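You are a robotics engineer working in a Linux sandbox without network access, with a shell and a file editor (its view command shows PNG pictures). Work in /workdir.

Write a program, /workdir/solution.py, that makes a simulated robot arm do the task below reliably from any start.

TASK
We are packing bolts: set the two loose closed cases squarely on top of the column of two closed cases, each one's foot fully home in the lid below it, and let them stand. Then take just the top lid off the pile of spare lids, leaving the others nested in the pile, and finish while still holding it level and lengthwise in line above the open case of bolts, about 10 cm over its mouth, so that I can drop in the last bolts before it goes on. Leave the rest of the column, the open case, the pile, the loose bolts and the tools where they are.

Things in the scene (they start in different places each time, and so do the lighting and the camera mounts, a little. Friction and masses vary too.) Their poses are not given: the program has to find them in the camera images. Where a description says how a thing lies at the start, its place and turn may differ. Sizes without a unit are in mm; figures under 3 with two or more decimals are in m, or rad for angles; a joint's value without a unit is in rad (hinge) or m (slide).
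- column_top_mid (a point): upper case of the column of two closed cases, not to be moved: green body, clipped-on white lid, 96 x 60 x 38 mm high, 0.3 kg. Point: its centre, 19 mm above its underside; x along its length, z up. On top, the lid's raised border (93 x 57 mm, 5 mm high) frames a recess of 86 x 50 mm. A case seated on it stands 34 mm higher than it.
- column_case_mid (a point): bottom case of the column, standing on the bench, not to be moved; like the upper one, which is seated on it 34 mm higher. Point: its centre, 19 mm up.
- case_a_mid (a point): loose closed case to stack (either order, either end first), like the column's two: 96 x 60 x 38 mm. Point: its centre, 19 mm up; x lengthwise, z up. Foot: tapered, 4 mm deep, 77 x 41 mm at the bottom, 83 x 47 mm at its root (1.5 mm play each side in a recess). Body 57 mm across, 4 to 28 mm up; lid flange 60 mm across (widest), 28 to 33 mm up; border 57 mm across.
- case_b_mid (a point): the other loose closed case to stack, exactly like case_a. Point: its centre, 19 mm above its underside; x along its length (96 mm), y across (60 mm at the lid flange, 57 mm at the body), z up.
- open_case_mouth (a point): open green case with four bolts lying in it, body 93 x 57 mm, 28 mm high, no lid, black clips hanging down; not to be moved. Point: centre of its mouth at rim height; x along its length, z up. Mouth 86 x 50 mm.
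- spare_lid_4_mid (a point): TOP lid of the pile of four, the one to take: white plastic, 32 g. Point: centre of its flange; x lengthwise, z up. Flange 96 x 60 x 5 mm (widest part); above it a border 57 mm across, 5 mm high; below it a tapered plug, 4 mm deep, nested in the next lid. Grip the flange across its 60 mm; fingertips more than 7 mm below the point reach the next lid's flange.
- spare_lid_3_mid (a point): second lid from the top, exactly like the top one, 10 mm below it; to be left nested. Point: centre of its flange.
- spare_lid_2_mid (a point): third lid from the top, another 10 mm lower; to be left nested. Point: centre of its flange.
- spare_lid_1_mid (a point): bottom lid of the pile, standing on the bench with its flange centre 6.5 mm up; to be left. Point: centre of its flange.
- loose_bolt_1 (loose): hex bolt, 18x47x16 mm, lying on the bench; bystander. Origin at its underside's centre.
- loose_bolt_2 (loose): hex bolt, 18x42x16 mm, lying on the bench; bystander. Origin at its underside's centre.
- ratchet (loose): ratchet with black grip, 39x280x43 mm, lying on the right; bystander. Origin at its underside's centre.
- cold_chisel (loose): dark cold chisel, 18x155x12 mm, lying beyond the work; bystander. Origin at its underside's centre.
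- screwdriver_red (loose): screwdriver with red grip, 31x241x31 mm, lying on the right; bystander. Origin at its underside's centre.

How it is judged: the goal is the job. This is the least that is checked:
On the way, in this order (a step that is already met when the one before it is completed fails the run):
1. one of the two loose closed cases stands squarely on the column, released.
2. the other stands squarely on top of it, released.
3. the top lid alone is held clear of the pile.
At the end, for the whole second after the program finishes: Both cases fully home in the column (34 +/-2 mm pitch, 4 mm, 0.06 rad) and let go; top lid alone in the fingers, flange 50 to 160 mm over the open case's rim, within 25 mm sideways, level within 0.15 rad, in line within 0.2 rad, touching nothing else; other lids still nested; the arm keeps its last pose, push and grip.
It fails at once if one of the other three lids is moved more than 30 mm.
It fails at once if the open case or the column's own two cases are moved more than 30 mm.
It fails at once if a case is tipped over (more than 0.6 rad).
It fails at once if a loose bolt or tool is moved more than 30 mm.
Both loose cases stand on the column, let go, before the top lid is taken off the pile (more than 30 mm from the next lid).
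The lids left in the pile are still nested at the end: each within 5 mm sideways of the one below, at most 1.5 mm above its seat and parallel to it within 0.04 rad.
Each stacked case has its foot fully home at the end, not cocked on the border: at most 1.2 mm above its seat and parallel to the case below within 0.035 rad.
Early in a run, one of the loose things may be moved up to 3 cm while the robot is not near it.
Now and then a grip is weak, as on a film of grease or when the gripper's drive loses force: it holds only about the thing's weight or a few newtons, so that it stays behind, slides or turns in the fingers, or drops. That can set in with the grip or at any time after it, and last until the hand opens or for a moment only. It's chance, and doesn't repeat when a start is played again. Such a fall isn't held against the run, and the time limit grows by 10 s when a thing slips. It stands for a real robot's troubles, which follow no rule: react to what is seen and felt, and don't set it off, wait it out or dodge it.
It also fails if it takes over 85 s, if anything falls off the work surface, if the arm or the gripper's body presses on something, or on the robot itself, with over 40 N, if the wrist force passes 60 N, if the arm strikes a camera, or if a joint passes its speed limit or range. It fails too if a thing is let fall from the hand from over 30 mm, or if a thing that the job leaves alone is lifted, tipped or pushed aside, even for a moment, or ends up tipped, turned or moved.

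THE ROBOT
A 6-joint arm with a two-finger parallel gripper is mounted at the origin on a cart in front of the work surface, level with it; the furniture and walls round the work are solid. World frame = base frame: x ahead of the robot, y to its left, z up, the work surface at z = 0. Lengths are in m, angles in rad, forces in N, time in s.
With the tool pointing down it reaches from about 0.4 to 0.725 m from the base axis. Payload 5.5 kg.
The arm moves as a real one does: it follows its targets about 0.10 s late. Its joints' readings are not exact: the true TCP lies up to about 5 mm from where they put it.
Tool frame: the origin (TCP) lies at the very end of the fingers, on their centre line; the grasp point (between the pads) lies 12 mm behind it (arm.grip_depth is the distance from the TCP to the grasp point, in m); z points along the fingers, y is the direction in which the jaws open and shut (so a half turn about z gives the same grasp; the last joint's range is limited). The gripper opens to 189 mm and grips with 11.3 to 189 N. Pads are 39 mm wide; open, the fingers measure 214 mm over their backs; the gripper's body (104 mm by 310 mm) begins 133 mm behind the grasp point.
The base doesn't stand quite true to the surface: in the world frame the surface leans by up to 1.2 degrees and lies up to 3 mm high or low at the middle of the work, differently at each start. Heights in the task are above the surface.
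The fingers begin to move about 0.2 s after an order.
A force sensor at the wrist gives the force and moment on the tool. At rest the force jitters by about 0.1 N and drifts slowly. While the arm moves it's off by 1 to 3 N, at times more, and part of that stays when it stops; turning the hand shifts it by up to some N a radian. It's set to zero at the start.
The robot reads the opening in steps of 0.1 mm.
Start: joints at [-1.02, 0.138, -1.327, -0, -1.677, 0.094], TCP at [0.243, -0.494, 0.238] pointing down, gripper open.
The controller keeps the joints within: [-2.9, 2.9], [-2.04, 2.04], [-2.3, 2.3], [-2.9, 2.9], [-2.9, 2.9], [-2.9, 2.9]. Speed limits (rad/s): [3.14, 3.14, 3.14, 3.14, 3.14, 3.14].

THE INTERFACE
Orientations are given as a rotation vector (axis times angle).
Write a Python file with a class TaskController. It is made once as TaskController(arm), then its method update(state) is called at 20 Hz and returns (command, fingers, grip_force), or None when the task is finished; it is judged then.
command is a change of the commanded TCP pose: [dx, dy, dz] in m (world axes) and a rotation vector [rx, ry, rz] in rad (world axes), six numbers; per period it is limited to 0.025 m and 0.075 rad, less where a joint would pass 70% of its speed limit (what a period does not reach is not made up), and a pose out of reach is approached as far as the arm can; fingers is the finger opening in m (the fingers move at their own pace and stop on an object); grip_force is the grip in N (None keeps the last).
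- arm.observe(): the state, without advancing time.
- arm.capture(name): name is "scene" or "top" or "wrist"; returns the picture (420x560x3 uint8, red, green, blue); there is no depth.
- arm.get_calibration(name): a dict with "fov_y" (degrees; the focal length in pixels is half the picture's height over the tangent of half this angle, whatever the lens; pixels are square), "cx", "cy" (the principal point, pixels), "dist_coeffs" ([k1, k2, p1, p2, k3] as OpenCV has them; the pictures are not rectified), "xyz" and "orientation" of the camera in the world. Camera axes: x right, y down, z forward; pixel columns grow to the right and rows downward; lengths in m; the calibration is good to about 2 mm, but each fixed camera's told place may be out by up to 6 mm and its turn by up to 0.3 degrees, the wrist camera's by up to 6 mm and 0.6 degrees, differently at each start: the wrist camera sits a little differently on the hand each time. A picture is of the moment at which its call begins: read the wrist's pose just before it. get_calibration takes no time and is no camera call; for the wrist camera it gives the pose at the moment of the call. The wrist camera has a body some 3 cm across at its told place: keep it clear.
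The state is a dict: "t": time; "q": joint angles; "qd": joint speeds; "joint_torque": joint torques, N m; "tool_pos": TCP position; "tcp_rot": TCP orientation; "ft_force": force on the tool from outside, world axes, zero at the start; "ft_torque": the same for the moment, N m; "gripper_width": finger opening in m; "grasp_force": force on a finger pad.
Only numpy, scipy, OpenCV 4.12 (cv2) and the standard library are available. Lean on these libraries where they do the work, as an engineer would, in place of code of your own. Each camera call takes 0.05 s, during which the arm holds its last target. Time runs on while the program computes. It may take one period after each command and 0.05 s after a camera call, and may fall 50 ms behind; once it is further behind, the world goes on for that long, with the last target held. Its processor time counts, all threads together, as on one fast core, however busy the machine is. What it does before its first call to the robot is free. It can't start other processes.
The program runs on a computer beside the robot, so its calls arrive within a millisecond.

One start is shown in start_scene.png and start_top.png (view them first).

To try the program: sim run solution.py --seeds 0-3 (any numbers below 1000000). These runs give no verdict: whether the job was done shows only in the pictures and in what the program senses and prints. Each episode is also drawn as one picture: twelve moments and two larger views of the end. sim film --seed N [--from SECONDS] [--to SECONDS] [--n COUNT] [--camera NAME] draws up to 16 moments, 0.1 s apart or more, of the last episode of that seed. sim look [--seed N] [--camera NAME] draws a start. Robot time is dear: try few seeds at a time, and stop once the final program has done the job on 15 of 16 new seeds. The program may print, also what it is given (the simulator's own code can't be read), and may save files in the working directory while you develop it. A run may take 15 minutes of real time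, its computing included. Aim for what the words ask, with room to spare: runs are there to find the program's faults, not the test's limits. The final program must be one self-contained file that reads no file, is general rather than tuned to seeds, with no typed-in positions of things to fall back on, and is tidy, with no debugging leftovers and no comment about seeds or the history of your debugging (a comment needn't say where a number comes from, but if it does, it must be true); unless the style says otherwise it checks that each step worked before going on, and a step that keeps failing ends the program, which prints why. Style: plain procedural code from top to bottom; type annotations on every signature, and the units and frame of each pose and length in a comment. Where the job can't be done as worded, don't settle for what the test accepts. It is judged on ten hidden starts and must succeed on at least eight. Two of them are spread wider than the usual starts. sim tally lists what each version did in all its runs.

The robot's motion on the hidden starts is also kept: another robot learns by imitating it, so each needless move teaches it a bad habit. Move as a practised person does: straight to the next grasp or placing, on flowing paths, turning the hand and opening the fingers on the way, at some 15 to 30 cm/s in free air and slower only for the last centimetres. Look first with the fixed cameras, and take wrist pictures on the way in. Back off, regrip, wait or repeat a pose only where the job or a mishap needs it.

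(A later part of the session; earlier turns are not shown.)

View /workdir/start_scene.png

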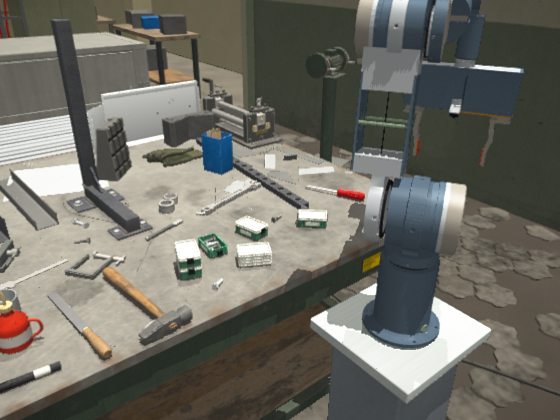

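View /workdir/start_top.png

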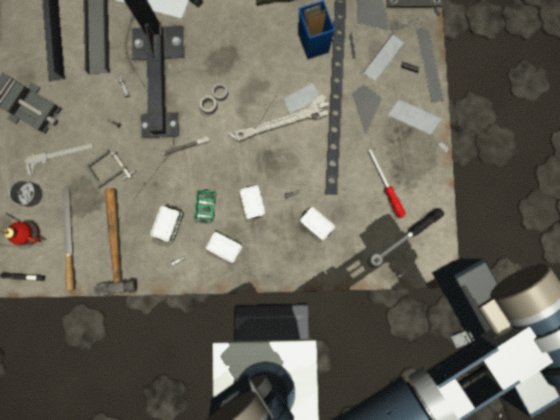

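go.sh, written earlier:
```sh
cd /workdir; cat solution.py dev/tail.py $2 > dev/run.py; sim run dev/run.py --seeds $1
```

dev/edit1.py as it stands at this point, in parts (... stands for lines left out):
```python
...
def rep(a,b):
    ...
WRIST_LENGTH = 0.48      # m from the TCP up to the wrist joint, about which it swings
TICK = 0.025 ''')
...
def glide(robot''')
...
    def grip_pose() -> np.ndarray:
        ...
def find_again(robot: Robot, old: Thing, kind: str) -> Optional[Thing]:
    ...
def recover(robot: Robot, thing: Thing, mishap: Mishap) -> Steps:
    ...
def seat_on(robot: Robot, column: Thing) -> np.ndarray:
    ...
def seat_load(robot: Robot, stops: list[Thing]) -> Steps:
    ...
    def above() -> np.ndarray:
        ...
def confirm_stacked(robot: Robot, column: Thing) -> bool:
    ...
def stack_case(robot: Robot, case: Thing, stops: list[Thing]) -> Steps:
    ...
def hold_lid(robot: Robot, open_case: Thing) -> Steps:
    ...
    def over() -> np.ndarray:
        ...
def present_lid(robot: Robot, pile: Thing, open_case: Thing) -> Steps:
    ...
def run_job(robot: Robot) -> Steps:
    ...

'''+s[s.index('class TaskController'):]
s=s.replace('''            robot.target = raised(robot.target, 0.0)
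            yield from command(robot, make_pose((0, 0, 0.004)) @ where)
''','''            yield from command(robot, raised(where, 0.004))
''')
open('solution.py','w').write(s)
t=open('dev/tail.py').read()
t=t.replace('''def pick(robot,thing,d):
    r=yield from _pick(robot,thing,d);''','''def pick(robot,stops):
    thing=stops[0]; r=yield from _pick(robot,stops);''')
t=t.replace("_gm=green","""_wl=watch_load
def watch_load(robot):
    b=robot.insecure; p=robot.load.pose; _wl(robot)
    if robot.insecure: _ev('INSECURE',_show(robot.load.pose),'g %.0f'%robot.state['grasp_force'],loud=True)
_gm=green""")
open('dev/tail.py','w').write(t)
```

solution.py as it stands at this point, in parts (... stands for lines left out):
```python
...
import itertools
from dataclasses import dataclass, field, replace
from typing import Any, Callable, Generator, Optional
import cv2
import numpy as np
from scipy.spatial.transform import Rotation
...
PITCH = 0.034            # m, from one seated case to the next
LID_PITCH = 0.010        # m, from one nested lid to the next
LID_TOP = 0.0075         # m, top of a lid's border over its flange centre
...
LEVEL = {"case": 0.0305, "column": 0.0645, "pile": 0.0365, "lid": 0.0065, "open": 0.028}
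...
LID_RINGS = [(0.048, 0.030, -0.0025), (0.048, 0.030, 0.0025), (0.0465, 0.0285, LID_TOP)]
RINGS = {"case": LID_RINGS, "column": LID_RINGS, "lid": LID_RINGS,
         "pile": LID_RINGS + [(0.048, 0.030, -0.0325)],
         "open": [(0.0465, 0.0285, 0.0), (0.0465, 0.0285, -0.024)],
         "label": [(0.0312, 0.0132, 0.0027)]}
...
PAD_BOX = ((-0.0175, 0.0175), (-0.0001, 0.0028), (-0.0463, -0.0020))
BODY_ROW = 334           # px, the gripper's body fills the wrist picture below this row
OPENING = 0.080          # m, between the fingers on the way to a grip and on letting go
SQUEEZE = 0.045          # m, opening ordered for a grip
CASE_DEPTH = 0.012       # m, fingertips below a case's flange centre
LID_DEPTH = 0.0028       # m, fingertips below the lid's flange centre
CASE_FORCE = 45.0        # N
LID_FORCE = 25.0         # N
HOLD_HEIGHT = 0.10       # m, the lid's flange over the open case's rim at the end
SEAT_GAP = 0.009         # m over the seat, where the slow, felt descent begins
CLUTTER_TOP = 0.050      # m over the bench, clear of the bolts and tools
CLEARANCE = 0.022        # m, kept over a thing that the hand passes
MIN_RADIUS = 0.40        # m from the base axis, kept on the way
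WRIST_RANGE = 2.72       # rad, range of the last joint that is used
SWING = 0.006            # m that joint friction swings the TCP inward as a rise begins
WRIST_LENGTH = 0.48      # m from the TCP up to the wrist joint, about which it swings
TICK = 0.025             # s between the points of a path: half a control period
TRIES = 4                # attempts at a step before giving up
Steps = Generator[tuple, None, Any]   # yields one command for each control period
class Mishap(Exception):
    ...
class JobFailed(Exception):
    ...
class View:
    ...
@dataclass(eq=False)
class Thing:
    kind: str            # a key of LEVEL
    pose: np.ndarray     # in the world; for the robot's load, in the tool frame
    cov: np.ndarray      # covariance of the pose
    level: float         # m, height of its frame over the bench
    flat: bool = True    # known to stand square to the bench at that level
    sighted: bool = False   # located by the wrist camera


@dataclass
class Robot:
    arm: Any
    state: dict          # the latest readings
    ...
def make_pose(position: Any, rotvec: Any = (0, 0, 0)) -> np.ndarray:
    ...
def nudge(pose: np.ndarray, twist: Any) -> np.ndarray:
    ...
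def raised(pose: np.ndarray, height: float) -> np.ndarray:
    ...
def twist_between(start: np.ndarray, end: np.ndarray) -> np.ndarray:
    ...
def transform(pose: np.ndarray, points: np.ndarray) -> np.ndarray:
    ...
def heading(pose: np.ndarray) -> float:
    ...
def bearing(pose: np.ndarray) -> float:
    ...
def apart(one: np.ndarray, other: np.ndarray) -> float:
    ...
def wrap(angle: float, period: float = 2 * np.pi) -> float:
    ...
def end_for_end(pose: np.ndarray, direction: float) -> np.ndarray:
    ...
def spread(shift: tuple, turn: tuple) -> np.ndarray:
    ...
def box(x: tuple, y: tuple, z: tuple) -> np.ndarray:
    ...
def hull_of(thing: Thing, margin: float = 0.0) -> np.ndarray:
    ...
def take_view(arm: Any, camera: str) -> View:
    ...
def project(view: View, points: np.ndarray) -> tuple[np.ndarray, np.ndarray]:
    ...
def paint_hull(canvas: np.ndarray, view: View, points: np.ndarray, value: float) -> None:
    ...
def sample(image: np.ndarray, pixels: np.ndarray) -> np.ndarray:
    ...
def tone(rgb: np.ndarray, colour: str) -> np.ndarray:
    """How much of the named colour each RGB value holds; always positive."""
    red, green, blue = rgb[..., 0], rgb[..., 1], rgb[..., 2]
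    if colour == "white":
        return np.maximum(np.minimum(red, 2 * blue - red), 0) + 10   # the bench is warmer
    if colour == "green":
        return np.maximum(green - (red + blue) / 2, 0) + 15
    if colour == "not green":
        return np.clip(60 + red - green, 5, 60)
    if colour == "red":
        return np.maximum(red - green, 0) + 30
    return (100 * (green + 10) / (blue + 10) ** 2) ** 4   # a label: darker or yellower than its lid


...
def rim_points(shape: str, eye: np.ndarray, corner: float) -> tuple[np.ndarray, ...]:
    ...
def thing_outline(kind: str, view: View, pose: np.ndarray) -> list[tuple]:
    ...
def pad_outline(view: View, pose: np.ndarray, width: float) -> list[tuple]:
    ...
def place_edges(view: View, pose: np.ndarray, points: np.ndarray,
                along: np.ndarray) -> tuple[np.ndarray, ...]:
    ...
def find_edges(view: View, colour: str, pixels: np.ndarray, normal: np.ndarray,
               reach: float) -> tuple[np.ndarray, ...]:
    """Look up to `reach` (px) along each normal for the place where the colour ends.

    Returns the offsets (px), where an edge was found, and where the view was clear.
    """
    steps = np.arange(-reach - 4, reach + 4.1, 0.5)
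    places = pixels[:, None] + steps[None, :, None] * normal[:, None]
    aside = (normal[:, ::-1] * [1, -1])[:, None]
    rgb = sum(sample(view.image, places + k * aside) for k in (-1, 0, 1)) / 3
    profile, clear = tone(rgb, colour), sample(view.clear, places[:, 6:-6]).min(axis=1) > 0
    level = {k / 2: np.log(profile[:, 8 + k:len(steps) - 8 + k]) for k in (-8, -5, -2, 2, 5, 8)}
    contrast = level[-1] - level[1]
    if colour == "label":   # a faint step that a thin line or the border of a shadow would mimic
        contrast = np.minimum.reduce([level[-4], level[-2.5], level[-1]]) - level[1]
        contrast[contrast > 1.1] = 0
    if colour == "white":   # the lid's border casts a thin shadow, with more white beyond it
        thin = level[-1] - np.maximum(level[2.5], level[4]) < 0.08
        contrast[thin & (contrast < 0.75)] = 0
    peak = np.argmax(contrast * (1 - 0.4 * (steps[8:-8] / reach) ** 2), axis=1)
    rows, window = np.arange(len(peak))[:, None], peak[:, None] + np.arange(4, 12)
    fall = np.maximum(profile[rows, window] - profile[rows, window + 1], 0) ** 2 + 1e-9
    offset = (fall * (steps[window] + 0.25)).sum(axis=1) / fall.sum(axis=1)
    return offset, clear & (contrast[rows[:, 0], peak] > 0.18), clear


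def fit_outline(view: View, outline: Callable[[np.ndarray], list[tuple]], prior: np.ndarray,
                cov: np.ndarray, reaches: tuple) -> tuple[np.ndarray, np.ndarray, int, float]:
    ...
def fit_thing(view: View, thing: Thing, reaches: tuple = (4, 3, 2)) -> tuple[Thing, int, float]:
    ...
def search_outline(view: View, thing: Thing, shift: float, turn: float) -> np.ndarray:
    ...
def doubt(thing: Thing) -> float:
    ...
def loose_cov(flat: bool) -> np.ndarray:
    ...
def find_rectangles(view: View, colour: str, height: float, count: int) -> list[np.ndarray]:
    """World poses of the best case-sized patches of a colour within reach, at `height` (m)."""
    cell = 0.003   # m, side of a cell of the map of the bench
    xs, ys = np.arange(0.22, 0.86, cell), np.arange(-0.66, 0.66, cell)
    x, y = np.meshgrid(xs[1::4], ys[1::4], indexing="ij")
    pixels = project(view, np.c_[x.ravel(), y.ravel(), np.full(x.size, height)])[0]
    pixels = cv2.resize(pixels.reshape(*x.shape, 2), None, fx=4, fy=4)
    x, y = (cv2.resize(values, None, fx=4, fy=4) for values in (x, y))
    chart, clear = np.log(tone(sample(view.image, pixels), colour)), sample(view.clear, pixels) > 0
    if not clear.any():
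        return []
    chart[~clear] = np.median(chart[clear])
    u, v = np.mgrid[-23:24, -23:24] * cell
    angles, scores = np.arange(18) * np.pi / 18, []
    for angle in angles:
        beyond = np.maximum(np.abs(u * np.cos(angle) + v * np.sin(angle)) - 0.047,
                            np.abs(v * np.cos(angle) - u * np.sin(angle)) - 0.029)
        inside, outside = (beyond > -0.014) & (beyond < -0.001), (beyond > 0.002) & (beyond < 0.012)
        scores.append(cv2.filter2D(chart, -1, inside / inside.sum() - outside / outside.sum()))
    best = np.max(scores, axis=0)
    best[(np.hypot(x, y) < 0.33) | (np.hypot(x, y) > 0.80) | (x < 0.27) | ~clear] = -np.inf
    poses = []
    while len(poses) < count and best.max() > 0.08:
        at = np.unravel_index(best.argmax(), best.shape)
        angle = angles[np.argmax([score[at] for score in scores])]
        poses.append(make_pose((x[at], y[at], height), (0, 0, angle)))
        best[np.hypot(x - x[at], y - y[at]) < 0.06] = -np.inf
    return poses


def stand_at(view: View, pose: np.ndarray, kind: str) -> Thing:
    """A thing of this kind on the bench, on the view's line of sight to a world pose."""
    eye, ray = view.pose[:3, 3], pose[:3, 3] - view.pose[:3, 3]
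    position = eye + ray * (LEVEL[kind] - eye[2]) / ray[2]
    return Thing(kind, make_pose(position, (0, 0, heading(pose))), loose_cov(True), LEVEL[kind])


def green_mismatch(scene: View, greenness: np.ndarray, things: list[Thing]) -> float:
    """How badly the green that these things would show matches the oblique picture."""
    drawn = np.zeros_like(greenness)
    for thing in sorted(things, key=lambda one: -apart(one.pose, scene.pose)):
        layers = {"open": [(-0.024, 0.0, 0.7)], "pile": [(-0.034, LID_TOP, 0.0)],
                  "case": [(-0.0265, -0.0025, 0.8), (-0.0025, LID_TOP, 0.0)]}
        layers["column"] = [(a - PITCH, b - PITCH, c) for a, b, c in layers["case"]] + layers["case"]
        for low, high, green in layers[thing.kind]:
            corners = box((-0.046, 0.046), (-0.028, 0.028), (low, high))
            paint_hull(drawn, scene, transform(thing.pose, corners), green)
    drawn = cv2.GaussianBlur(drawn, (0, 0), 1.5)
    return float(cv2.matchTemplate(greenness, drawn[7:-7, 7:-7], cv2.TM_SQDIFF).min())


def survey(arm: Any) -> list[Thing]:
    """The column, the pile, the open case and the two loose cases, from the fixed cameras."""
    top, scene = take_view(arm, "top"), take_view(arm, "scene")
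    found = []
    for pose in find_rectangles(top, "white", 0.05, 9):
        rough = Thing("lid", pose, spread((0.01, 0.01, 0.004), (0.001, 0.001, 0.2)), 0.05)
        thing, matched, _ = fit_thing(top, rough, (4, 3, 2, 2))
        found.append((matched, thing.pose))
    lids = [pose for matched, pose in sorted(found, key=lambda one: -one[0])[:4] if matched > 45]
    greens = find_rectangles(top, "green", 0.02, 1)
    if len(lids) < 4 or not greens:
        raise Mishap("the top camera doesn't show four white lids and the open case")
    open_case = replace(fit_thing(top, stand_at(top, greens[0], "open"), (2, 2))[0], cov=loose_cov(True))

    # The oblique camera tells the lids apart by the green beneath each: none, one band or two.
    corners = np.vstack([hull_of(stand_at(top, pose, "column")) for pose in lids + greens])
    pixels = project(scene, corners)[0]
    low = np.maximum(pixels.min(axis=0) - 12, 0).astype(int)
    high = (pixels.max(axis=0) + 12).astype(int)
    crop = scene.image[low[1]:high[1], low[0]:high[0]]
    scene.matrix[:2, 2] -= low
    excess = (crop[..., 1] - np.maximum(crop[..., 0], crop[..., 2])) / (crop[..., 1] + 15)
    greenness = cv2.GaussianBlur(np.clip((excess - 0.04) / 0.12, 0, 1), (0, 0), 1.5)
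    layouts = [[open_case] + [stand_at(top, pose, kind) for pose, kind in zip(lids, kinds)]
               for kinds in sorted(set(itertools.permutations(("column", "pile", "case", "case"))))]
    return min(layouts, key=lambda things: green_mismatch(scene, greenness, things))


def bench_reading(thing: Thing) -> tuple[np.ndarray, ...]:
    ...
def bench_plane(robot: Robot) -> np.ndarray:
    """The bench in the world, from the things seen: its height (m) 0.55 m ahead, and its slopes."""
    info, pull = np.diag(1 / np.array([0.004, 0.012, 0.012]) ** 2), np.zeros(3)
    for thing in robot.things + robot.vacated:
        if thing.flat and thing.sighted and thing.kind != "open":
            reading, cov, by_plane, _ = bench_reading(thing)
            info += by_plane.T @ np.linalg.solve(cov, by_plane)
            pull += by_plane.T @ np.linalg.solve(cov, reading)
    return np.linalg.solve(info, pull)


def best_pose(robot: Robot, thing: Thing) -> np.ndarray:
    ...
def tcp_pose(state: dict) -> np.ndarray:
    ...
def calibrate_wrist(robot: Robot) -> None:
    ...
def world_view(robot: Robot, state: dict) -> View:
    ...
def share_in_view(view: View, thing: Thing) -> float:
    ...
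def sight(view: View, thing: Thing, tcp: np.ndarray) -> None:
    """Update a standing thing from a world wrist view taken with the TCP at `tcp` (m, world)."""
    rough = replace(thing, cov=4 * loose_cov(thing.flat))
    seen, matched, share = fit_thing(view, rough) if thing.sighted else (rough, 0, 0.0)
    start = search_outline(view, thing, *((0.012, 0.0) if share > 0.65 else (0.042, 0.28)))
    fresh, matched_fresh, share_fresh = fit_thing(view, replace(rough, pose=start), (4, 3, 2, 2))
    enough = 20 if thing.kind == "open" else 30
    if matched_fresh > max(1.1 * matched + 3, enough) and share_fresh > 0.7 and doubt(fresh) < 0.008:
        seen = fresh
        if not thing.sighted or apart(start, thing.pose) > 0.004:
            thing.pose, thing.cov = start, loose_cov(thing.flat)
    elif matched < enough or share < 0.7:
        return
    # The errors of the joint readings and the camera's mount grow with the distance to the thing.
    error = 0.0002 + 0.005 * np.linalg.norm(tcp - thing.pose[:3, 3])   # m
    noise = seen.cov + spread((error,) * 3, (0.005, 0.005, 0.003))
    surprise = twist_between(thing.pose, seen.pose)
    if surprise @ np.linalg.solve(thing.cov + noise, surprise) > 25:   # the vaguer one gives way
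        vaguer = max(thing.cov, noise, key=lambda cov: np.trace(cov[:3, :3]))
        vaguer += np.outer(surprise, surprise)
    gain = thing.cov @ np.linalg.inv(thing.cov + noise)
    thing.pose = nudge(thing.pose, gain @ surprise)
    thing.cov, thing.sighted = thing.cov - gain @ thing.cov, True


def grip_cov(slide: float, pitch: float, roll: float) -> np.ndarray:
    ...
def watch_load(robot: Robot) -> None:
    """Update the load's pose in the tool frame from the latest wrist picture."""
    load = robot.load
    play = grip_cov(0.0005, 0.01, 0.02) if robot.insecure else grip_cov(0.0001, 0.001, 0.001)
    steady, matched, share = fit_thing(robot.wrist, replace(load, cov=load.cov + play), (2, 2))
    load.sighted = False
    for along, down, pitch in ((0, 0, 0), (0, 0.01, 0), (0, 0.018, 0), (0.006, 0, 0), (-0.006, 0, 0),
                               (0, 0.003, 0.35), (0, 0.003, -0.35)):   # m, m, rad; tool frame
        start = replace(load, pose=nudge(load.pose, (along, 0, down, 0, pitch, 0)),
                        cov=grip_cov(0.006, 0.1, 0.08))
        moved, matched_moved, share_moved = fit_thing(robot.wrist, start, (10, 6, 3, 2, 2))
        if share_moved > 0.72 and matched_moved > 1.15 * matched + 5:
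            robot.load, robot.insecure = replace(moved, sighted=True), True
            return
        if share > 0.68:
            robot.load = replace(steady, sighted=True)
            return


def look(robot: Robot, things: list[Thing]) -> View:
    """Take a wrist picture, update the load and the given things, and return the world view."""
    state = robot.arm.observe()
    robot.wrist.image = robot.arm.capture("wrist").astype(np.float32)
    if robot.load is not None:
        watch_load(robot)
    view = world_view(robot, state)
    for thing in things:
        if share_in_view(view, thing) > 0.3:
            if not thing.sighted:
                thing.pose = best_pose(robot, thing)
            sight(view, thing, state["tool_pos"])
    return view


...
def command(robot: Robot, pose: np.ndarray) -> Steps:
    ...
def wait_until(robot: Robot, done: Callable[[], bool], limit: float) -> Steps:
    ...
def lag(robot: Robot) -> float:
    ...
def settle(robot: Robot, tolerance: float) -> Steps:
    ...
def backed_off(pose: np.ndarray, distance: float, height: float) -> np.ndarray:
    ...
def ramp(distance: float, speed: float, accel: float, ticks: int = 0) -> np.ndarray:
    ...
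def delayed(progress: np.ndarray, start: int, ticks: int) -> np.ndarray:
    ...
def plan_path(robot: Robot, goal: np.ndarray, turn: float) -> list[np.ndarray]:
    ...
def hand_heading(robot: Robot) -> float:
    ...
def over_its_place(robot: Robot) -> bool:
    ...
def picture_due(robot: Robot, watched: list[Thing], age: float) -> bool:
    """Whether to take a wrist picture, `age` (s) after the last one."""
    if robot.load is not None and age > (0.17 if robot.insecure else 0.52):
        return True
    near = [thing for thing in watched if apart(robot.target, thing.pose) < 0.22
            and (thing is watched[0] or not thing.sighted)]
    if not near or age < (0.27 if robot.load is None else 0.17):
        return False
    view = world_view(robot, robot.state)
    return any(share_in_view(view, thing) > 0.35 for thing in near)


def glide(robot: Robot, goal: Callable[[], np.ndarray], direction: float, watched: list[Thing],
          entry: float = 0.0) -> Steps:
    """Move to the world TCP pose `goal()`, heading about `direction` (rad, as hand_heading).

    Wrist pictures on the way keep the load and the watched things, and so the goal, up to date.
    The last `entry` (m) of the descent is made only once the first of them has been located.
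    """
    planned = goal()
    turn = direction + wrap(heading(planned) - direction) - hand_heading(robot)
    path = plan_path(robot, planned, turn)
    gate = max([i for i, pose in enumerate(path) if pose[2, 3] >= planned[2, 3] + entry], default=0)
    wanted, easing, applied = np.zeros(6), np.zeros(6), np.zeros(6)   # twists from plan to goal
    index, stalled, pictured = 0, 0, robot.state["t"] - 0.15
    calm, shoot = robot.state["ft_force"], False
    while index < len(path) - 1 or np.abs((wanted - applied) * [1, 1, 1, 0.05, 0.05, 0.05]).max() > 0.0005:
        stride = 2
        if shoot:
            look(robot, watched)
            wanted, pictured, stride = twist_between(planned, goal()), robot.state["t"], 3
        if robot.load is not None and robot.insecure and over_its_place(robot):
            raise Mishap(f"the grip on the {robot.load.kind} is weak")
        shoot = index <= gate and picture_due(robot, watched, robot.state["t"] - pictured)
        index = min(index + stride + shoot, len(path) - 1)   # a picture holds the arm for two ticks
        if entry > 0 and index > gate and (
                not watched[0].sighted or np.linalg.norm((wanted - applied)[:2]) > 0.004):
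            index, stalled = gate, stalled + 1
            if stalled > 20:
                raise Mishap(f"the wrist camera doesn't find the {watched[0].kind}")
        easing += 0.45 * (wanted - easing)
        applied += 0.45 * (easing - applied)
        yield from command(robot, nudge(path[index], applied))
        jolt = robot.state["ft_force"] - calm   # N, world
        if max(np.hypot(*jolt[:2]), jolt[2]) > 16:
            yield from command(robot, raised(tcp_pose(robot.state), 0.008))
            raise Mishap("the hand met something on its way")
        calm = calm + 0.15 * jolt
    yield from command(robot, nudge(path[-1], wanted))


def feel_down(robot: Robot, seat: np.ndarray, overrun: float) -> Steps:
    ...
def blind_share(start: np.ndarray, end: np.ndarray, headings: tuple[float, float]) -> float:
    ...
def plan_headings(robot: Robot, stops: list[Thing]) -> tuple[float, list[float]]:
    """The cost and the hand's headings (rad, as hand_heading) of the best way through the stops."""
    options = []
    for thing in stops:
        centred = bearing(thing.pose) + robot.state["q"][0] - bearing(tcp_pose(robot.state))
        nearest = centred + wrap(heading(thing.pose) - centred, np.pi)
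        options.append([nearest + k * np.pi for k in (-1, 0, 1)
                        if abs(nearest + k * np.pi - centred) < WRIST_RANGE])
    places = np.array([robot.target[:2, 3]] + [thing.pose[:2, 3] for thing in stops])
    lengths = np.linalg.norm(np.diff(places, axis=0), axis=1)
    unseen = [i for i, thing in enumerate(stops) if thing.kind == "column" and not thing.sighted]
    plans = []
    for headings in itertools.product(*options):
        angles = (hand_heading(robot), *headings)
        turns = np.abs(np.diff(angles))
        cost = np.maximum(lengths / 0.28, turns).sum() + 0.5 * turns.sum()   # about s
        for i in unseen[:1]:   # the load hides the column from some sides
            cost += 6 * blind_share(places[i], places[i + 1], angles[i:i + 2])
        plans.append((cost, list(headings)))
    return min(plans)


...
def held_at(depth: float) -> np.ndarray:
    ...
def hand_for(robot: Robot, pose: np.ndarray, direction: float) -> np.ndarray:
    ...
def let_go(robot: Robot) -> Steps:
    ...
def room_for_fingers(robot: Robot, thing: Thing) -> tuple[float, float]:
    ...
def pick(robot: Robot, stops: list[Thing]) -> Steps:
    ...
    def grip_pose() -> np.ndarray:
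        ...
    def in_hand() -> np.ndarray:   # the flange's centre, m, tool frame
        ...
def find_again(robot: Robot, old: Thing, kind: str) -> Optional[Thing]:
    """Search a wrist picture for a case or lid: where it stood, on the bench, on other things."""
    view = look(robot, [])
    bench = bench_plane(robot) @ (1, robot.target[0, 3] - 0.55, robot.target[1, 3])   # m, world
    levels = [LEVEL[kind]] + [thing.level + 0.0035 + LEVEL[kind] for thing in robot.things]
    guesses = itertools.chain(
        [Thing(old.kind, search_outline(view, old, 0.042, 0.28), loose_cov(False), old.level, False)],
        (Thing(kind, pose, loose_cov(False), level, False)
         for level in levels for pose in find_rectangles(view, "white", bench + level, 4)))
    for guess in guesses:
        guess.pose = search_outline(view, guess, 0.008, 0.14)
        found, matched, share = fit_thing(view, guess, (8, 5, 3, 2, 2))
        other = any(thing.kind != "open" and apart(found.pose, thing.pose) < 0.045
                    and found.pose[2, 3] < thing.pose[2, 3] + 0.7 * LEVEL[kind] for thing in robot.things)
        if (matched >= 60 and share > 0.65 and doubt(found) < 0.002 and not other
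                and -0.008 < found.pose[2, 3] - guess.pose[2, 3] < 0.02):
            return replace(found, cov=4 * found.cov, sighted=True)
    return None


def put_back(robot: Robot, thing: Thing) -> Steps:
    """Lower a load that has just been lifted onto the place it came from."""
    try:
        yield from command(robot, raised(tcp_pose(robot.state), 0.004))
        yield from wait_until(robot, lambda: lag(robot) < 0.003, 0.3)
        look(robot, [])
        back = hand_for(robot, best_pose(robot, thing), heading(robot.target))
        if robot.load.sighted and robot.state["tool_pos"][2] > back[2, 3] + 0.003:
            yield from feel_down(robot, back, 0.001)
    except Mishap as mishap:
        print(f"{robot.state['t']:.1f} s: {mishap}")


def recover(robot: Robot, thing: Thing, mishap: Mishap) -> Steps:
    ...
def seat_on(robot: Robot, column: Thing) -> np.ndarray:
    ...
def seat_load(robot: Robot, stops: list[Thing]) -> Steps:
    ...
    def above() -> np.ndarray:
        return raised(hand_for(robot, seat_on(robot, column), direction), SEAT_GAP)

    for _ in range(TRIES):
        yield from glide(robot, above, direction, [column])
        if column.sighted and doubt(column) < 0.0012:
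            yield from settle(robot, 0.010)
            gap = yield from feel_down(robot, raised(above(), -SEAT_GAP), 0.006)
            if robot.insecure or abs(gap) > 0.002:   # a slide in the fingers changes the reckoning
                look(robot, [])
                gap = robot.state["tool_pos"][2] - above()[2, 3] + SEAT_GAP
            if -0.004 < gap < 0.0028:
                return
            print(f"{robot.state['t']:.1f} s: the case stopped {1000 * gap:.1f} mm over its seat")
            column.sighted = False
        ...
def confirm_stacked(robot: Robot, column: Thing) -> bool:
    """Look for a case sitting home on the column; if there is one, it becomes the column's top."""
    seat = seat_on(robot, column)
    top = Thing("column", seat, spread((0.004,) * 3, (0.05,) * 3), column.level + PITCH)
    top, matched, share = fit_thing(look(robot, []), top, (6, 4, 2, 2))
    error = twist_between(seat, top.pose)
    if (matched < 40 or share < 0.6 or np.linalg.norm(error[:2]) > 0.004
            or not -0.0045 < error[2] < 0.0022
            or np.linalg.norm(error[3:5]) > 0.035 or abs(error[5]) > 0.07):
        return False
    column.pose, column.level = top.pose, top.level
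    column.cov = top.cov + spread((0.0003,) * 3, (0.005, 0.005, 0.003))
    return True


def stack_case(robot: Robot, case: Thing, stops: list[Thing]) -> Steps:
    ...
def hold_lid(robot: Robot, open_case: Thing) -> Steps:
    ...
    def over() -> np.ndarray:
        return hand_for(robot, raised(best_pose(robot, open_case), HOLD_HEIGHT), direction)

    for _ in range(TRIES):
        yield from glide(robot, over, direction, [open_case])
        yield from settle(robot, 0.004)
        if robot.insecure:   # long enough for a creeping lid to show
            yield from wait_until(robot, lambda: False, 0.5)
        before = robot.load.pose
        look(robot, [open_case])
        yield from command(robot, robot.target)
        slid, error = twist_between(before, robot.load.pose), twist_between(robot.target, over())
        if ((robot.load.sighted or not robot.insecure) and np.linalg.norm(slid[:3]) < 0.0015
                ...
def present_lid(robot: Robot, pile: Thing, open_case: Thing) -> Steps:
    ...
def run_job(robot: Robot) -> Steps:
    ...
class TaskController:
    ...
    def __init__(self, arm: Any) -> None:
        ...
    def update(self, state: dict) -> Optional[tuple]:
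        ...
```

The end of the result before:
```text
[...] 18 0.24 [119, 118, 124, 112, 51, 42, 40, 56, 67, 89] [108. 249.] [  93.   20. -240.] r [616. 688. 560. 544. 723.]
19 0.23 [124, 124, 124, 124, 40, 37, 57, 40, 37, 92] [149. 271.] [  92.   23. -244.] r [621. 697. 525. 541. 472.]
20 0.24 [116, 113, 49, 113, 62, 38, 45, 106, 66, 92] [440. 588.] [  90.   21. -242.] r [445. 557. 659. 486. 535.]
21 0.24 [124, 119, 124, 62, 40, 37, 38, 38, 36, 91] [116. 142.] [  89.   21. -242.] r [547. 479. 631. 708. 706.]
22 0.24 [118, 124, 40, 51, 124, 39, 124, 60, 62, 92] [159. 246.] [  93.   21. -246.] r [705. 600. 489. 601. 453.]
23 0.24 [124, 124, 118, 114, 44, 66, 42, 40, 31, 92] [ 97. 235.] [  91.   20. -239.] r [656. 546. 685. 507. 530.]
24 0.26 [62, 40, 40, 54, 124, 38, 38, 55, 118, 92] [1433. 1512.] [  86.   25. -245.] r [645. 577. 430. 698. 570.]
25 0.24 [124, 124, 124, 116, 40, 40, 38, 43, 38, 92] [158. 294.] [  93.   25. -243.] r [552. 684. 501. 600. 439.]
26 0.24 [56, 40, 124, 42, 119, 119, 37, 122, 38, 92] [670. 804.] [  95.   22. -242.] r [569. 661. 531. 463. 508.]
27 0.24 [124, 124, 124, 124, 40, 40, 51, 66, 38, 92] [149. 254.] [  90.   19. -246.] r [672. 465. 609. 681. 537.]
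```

```bash
cd /workdir; python3 - <<'E'
s=open('solution.py').read()
def rep(a,b):
    global s
    assert s.count(a)==1,a
    s=s.replace(a,b)
rep('''    if colour == "white":
        return np.max''','''    if colour == "bright":
        return np.minimum(red, blue) + 40
    if colour == "white":
        return np.max''')
rep('find_rectangles(top, "white"','find_rectangles(top, "bright"')
rep('find_rectangles(view, "white"','find_rectangles(view, "bright"')
rep('best.max() > 0.08','best.max() > 0.06')
rep('if matched > 45]','if matched > 60]')
open('solution.py','w').write(s)
E
python3 dev/sv.py
```

View /workdir/dev/m.png

```text
00 0.24 [124, 122, 122, 123, 62, 65, 46, 53, 46, 92] [126. 235.] [  93.   20. -242.] r [483. 653. 669. 653. 551.]
01 0.24 [122, 124, 114, 113, 62, 45, 39, 36, 31, 92] [205. 320.] [  92.   25. -243.] r [539. 681. 548. 600. 477.]
02 0.24 [124, 120, 124, 114, 86, 50, 23, 51, 48, 92] [237. 338.] [  94.   20. -245.] r [670. 641. 687. 436. 488.]
03 0.24 [124, 123, 123, 120, 56, 47, 38, 64, 60, 92] [370. 505.] [  90.   21. -241.] r [706. 704. 547. 556. 628.]
04 0.23 [62, 124, 124, 124, 124, 33, 44, 45, 49, 92] [129. 248.] [  89.   22. -248.] r [574. 469. 663. 544. 610.]
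05 0.23 [123, 69, 124, 124, 124, 27, 42, 48, 36, 92] [191. 306.] [  86.   20. -246.] r [651. 569. 489. 696. 492.]
06 0.24 [87, 124, 117, 124, 124, 51, 51, 58, 42, 92] [ 72. 185.] [  90.   20. -239.] r [702. 576. 507. 579. 695.]
07 0.24 [124, 124, 124, 124, 45, 62, 33, 39, 45, 92] [232. 275.] [  90.   23. -243.] r [574. 663. 543. 616. 569.]
08 0.24 [124, 124, 124, 62, 124, 40, 46, 48, 49, 92] [186. 268.] [  92.   23. -242.] r [585. 444. 504. 550. 499.]
09 0.25 [124, 62, 121, 123, 124, 46, 48, 41, 39, 92] [307. 408.] [  90.   18. -242.] r [683. 451. 525. 587. 720.]
10 0.24 [119, 124, 124, 118, 39, 49, 43, 37, 40, 92] [244. 325.] [  93.   25. -247.] r [559. 461. 686. 565. 597.]
11 0.24 [124, 124, 124, 104, 62, 51, 49, 30, 62, 92] [162. 317.] [  95.   19. -246.] r [656. 523. 493. 438. 589.]
12 0.25 [124, 121, 83, 124, 122, 45, 30, 36, 41, 92] [533. 640.] [  88.   22. -240.] r [470. 577. 596. 625. 567.]
13 0.25 [124, 124, 124, 121, 62, 26, 50, 40, 45, 92] [101. 184.] [  90.   18. -241.] r [705. 432. 494. 548. 667.]
14 0.24 [124, 122, 124, 124, 56, 41, 62, 45, 37, 92] [197. 294.] [  93.   20. -243.] r [638. 680. 516. 579. 646.]
15 0.24 [74, 124, 124, 115, 119, 41, 41, 45, 40, 92] [216. 310.] [  89.   26. -240.] r [692. 539. 453. 444. 629.]
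16 0.24 [62, 124, 124, 124, 124, 45, 51, 57, 27, 92] [312. 403.] [  93.   22. -241.] r [545. 598. 702. 585. 498.]
17 0.25 [124, 116, 121, 124, 65, 28, 42, 30, 42, 92] [340. 385.] [  87.   21. -240.] r [515. 666. 521. 521. 653.]
18 0.24 [119, 118, 124, 112, 49, 62, 29, 62, 43, 89] [108. 249.] [  93.   20. -240.] r [616. 688. 560. 544. 723.]
19 0.24 [124, 124, 124, 124, 52, 63, 53, 46, 64, 92] [149. 271.] [  92.   23. -244.] r [621. 697. 525. 541. 472.]
20 0.25 [62, 116, 113, 113, 106, 44, 44, 66, 47, 92] [440. 588.] [  90.   21. -242.] r [445. 557. 659. 486. 535.]
21 0.25 [124, 119, 124, 62, 111, 55, 41, 48, 33, 91] [649. 708.] [  89.   21. -242.] r [547. 479. 631. 708. 514.]
22 0.24 [118, 124, 62, 124, 124, 45, 42, 52, 52, 92] [159. 246.] [  93.   21. -246.] r [705. 600. 489. 601. 453.]
23 0.24 [124, 124, 118, 115, 62, 49, 36, 45, 66, 92] [ 97. 235.] [  91.   20. -239.] r [656. 546. 685. 507. 530.]
24 0.24 [62, 124, 124, 117, 118, 44, 44, 53, 55, 92] [464. 590.] [  86.   25. -245.] r [645. 577. 629. 430. 490.]
25 0.24 [124, 124, 116, 124, 62, 45, 27, 43, 66, 92] [158. 294.] [  93.   25. -243.] r [552. 684. 501. 600. 439.]
26 0.24 [124, 119, 119, 122, 66, 57, 50, 56, 45, 92] [670. 804.] [  95.   22. -242.] r [569. 661. 531. 508. 463.]
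27 0.25 [124, 124, 124, 124, 66, 36, 37, 39, 32, 92] [149. 254.] [  90.   19. -246.] r [672. 465. 681. 609. 537.]
```

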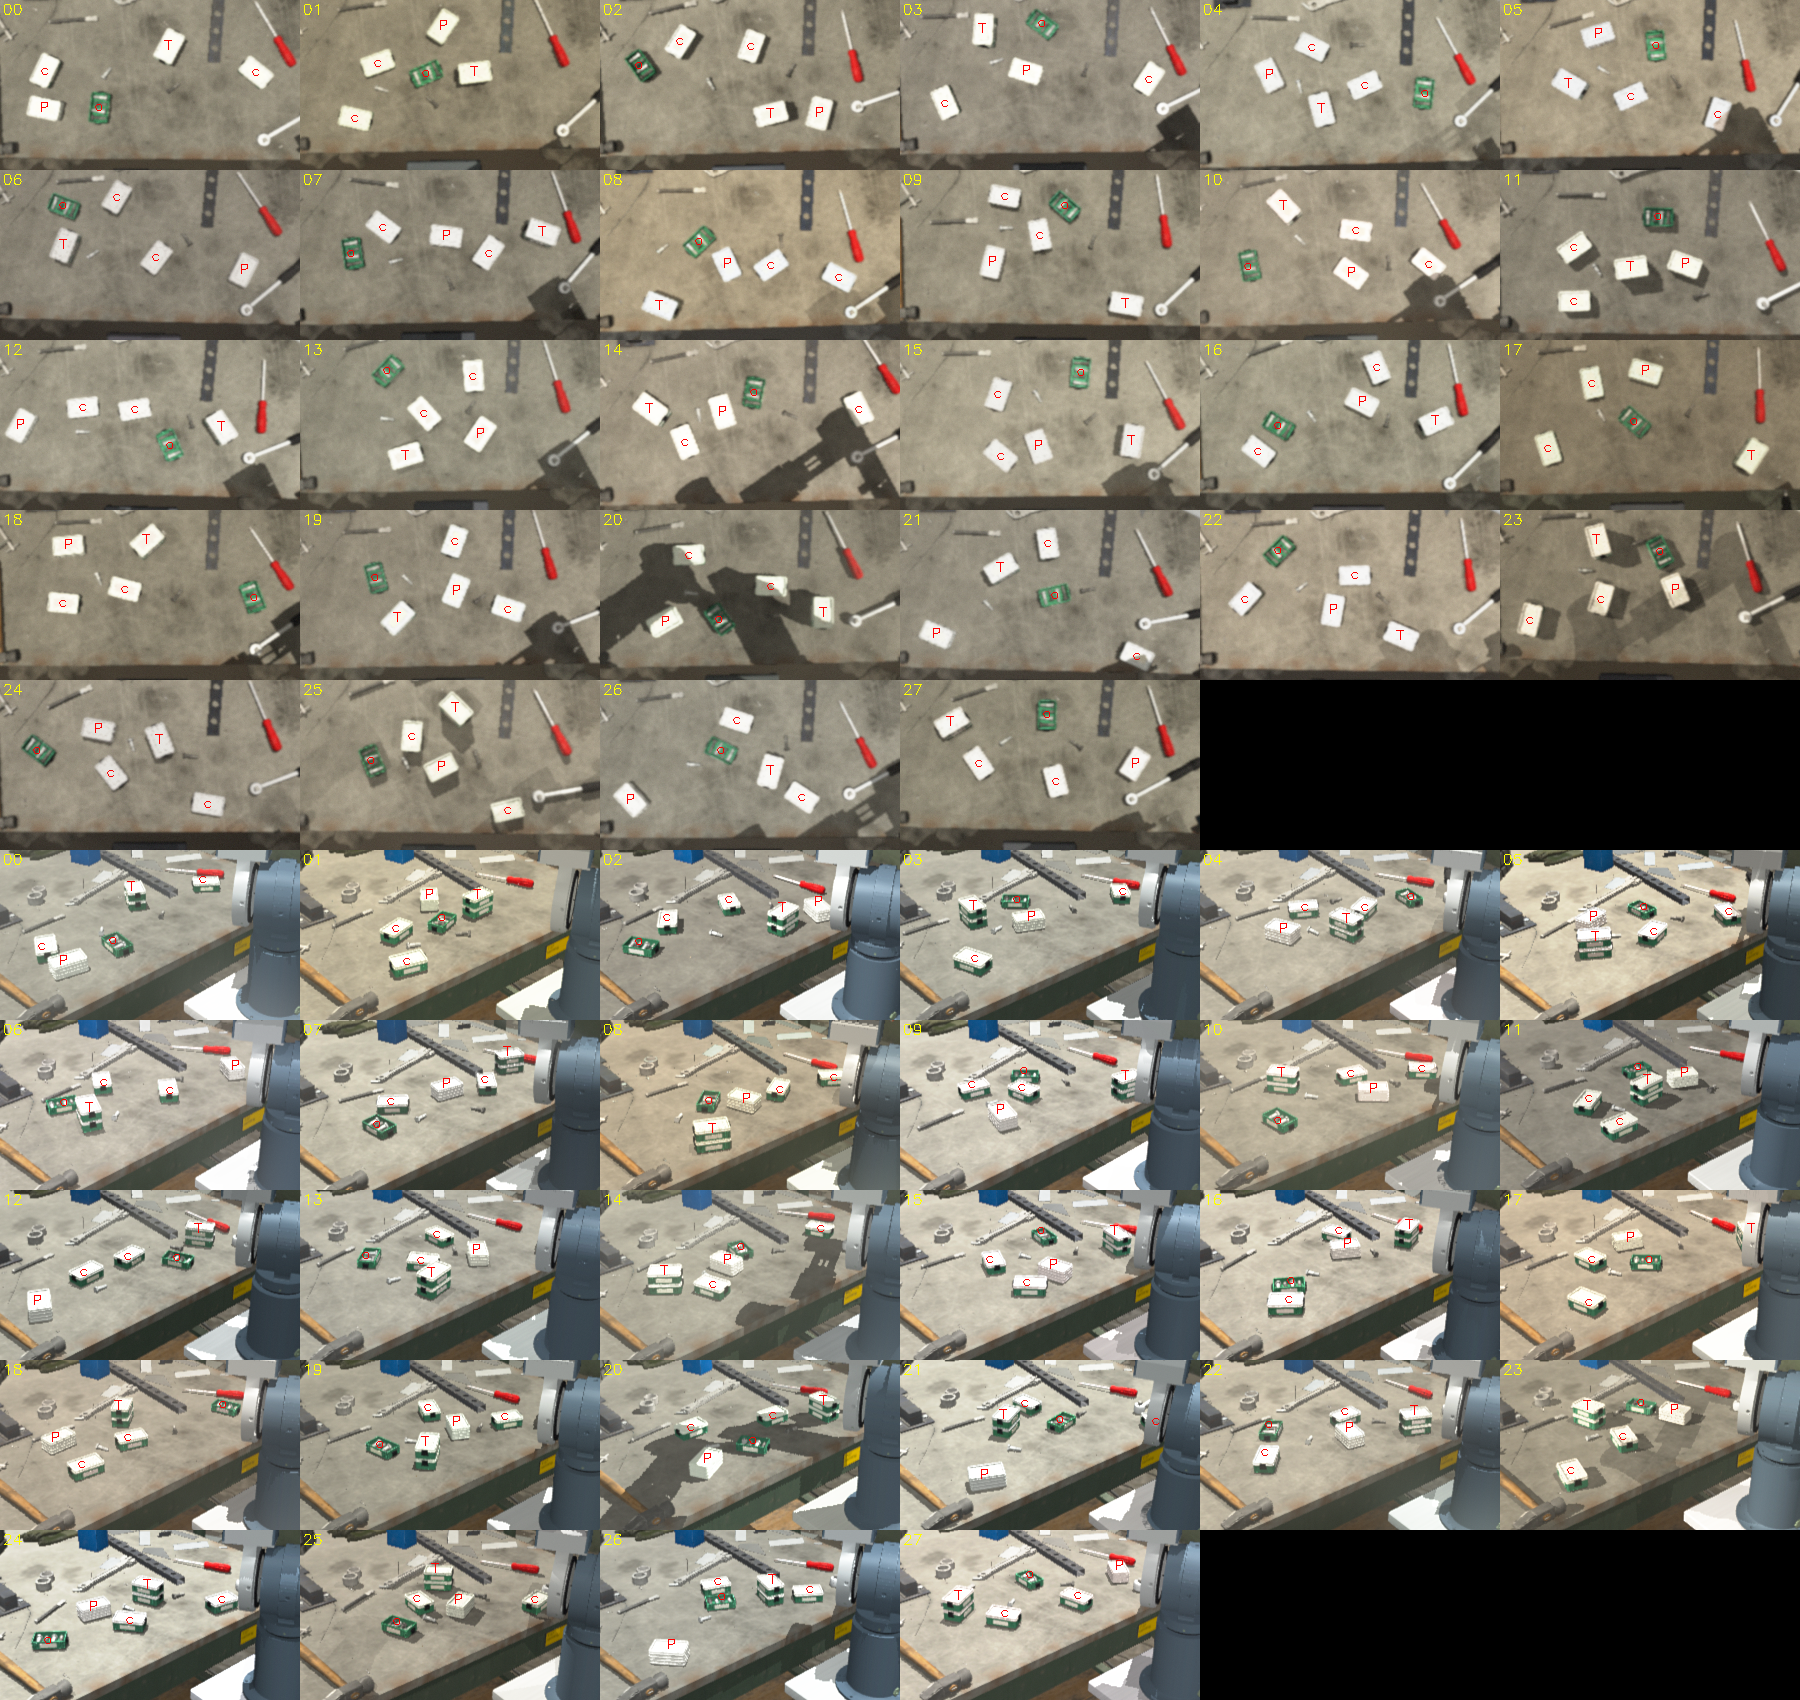

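```bash
cd /workdir; python3 - <<'E'
s=open('solution.py').read()
def rep(a,b):
    global s
    assert s.count(a)==1,a
    s=s.replace(a,b)
rep('if matched > 60]','if matched > 75]')
rep('''    scene.matrix[:2, 2] -= low
''','''    crop = crop * (crop.mean() / crop.mean(axis=(0, 1)))   # takes out the tint of the light
    scene.matrix[:2, 2] -= low
''')
rep('''    sighted: bool = False   # located by the wrist camera''','''    support: int = 0     # edge points matched in its best wrist picture (a load: its latest)''')
rep('thing.flat and thing.sighted and','thing.flat and thing.support and')
rep('if thing.sighted else (rough','if thing.support else (rough')
rep('''        seen = fresh
        if not thing.sighted or apart(start, thing.pose) > 0.004:
            thing.pose, thing.cov = start, loose_cov(thing.flat)''','''        seen, matched = fresh, matched_fresh
        if not thing.support or apart(start, thing.pose) > 0.004:
            thing.pose, thing.cov, thing.support = start, loose_cov(thing.flat), 0''')
rep('thing.cov, thing.sighted = thing.cov - gain @ thing.cov, True','thing.cov, thing.support = thing.cov - gain @ thing.cov, max(thing.support, matched)')
rep('    load.sighted = False\n','    load.support = 0\n')
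rep('replace(moved, sighted=True)','replace(moved, support=matched_moved)')
rep('replace(steady, sighted=True)','replace(steady, support=matched)')
rep('''            if not thing.sighted:
''','''            if not thing.support:
''')
rep('or not thing.sighted)]','or not thing.support)]')
rep('not watched[0].sighted or','watched[0].support < 60 or')
rep('''"column" and not thing.sighted]''','''"column" and not thing.support]''')
rep('replace(found, cov=4 * found.cov, sighted=True)','replace(found, cov=4 * found.cov, support=matched)')
rep('if robot.load.sighted and robot.state','if robot.load.support and robot.state')
rep('if column.sighted and doubt','if column.support >= 40 and doubt')
rep('column.sighted = False','column.support = 0')
rep('(robot.load.sighted or not','(robot.load.support or not')
rep('error[2] < 0.0022','error[2] < 0.0028')
rep('''        other = any(thing.kind != "open" and apart(found.pose, thing.pose) < 0.045
                    and found.pose[2, 3] < thing.pose[2, 3] + 0.7 * LEVEL[kind] for thing in robot.things)
        if (matched >= 60 and share > 0.65 and''','''        other = any(thing.kind != "open" and found.pose[2, 3] < thing.pose[2, 3] + 0.7 * LEVEL[kind]
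                    and apart(along_sight(view, found.pose, thing.pose[2, 3]), thing.pose) < 0.045
                    for thing in robot.things)
        if (matched >= 75 and share > 0.75 and''')
a=s.index('def stand_at'); b=s.index('def green_mismatch')
s=s[:a]+'''def along_sight(view: View, pose: np.ndarray, height: float) -> np.ndarray:
    """A world pose slid along the view's line of sight to `height` (m), and set level."""
    eye, ray = view.pose[:3, 3], pose[:3, 3] - view.pose[:3, 3]
    return make_pose(eye + ray * (height - eye[2]) / ray[2], (0, 0, heading(pose)))


def stand_at(view: View, pose: np.ndarray, kind: str) -> Thing:
    """A thing of this kind on the bench, on the view's line of sight to a world pose."""
    return Thing(kind, along_sight(view, pose, LEVEL[kind]), loose_cov(True), LEVEL[kind])


'''+s[b:]
open('solution.py','w').write(s)
t=open('dev/tail.py').read()
t=t.replace('x.sighted','x.support').replace('robot.load.sighted','robot.load.support')
t=t.replace("_gm=green","""_rc=recover
def recover(robot,thing,m):
    _L['mount']=robot.wrist.pose; _pk.dump(_L,open('/workdir/dev/mishap_%d.pkl'%int(robot.arm.get_calibration('top')['xyz'][0]*1e5),'wb'))
    r=yield from _rc(robot,thing,m); _ev('RECOVERED',r.kind,_show(r.pose),r.support,'held' if robot.load else '',loud=True); return r
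_gm=green""")
open('dev/tail.py','w').write(t)
E
grep -n sighted solution.py; sed -i 's/\.sighted/.support/g' dev/bench.py dev/replay.py; python3 dev/sv.py | awk '{print $1,$13,$14,$15}' | tr '\n' ';'; bash dev/go.sh 3-6 | grep -v drawn
```

```text
00 [173. 239.] [;01 [209. 272.] [;02 [205. 267.] [;03 [185. 256.] [;04 [238. 305.] [;05 [216. 291.] [;06 [110. 181.] [;07 [343. 354.] [;08 [278. 331.] [;09 [281. 322.] [;10 [341. 365.] [;11 [202. 297.] [;12 [307. 343.] [;13 [155. 219.] [;14 [325. 350.] [;15 [214. 273.] [;16 [190. 265.] [;17 [361. 396.] [;18 [211. 284.] [;19 [168. 235.] [;20 [277. 351.] [;21 [266. 318.] [;22 [266. 296.] [;23 [160. 247.] [;24 [343. 418.] [;25 [175. 280.] [;26 [277. 367.] [;27 [205. 267.] [;seed 3: ran (27.67 s, 0.72 s of it while the program computed)
  peaks (forces smoothed over 0.04 s; joint_speed as a share of its limit): {'wrist_N': 16.71, 'joint_speed': 0.61}
  printed:
    2.80 GRIP case [ 523.  -336.6   22.9   -0.5   -0.3  144.9] best z 22.9 w 59.6
    8.60 GAP 0.61 F [-3.  -1.6 15.9] lat [ 0.1 -0.2] load [  0.3  -0.1 -11.9   0.   -0.2  -0.1]
    9.00 CONFIRM True [ 0.4 -0.3  1.4  0.4 -0.6 -0.2]
    11.55 GRIP case [460.9 294.2  25.2  -0.9  -0.6  23.3] best z 25.3 w 59.6
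    14.25 GAP -0.27 F [-0.1 -1.4 11.8] lat [ 0.2 -0.2] load [ -0.3  -0.1 -10.4   0.7  -0.2  -0.1]
    14.65 CONFIRM True [ 0.5 -0.2  0.   0.6  0.  -0.2]
    17.55 GRIP pile [551.5  41.9  31.1  -0.7  -0.3  71. ] best z 31.4 w 59.7
    17.65 INSECURE [ 4.5  0.  -0.9 -3.9  2.5  0.6] g 25
    17.6 s: the grip on the lid is weak
    18.05 INSECURE [ 5.9 -0.1 -0.9 -2.1  3.2  0.5] g 25
    18.50 RECOVERED lid [553.8  46.2  36.3  11.   -2.1  70.5] 89 
    20.2 s: the fingers didn't close firmly on the lid's flange
    20.64 RECOVERED lid [559.4  48.2  47.7  -0.1  -1.9  70.1] 107 
    22.0 s: the fingers didn't close firmly on the lid's flange
    23.98 RECOVERED lid [547.9  45.9  49.9   1.7 -18.2  77.3] 122 
    25.9 s: the fingers didn't close firmly on the lid's flange
    26.32 RECOVERED lid [541.7  41.6  46.7  -5.4 -21.4  66.7] 84 
    26.3 s: stopped: the lid isn't held over the open case after 4 tries
    26.32 END load None classes [183.9 253.9] open seen [92]
    /workdir/dev/log_225249653.pkl
seed 4: ran (20.55 s, 0.15 s of it while the program computed)
  peaks (forces smoothed over 0.04 s; joint_speed as a share of its limit): {'wrist_N': 8.18, 'joint_speed': 0.47}
  printed:
    4.90 GRIP case [539.8 -92.2  29.5   0.1   0.1 113. ] best z 29.6 w 59.6
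    8.10 GAP 1.06 F [-0.5 -0.9  9. ] lat [0.2 0.1] load [ -0.3  -0.1 -12.4   0.6   0.1  -0.1]
    8.50 CONFIRM True [ 0.   0.3 -0.2 -0.5  0.9 -0.2]
    11.00 GRIP case [661.8  65.2  26.7   0.9   0.6  61.9] best z 26.9 w 59.6
    13.65 GAP 1.05 F [-0.3 -0.9  7.4] lat [ 0.5 -0.1] load [  1.2  -0.1 -12.5   0.8   0.   -0. ]
    14.05 CONFIRM True [ 0.5 -0.2  0.3  0.   1.1 -0. ]
    16.55 GRIP pile [577.4 197.1  33.2   0.8   0.1  24.1] best z 33.3 w 59.7
    19.2 s: both cases are stacked and the lid is held over the open case
    19.25 END load [-0.5 -0.2 -1.6 -0.1 -0.   0.1] classes [241.2 307.4] open seen [89]
    /workdir/dev/log_225239861.pkl
seed 5: ran (18.62 s, 0.17 s of it while the program computed)
  peaks (forces smoothed over 0.04 s; joint_speed as a share of its limit): {'wrist_N': 9.79, 'joint_speed': 0.53}
  printed:
    2.77 GRIP case [ 424.3 -246.7   23.4    0.4   -0.1  160.1] best z 23.4 w 59.6
    6.12 GAP 1.37 F [-0.2 -0.6  7.2] lat [0.  0.4] load [  1.4  -0.2 -12.5   1.   -0.   -0.1]
    6.52 CONFIRM True [ 0.   0.3  0.6 -0.9  0.4  0.2]
    9.07 GRIP case [505.5   7.4  27.4   0.3  -0.2 113. ] best z 27.3 w 59.6
    11.72 GAP 0.56 F [-2.2  0.4 13. ] lat [ 0.2 -0.1] load [  0.4  -0.2 -10.2   0.5  -0.1  -0. ]
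    12.12 CONFIRM True [ 0.1 -0.3 -0.3 -1.1  0.2  0.3]
    14.72 GRIP pile [682.8 121.   34.1   0.1  -0.1 106.6] best z 34.1 w 59.7
    17.3 s: both cases are stacked and the lid is held over the open case
    17.32 END load [ 0.4 -0.1 -2.1  0.1 -0.1  0.1] classes [217.5 291.8] open seen [0]
    /workdir/dev/log_225233186.pkl
seed 6: ran (25.41 s, 0.16 s of it while the program computed)
  peaks (forces smoothed over 0.04 s; joint_speed as a share of its limit): {'wrist_N': 10.82, 'joint_speed': 0.51}
  printed:
    3.46 GRIP case [499.1 -63.6  30.    1.1  -0.1 143.9] best z 30.0 w 59.6
    8.26 GAP 1.03 F [-0.4 -1.9  9. ] lat [ 0.2 -0.1] load [  2.2  -0.  -13.7   1.    0.   -0.1]
    8.66 CONFIRM True [ 0.1 -0.1  0.5  0.1  0.4 -0.1]
    11.11 GRIP case [687.1  63.8  26.6   1.3  -0.2 150.7] best z 26.7 w 59.6
    11.5 s: the grip on the case is weak
    11.86 INSECURE [ -0.3   0.  -10.2   0.4  -0.6  -0. ] g 45
    12.86 GAP -1.00 F [ 0.1  0.1 -0.3] lat [ 0.6 -0.1] load [ -0.3   0.  -10.2   0.4  -0.6  -0. ]
    13.26 RECOVERED case [687.8  63.8  27.    1.5   0.1 150.6] 161 
    13.5 s: the fingers reach too far down the case
    13.71 RECOVERED case [687.8  63.8  26.9   1.8   0.2 150.7] 154 
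    14.31 GRIP case [687.7  63.8  26.8   1.7  -0.5 150.7] best z 26.8 w 59.6
    16.86 GAP 0.05 F [-0.4 -0.5 10.4] lat [ 0.3 -0.2] load [  0.3  -0.  -11.5   0.3  -0.1   0. ]
    17.26 CONFIRM True [ 0.5 -0.3  0.1 -0.2  0.3 -0. ]
    20.81 GRIP pile [ 464.7 -333.1   34.6    1.1   -0.4  153.5] best z 34.8 w 59.7
    24.1 s: both cases are stacked and the lid is held over the open case
    24.11 END load [-0.7 -0.1 -1.4  0.1  0.1  0.1] classes [107. 178.] open seen [83]
    /workdir/dev/log_225242517.pkl
4 run
```

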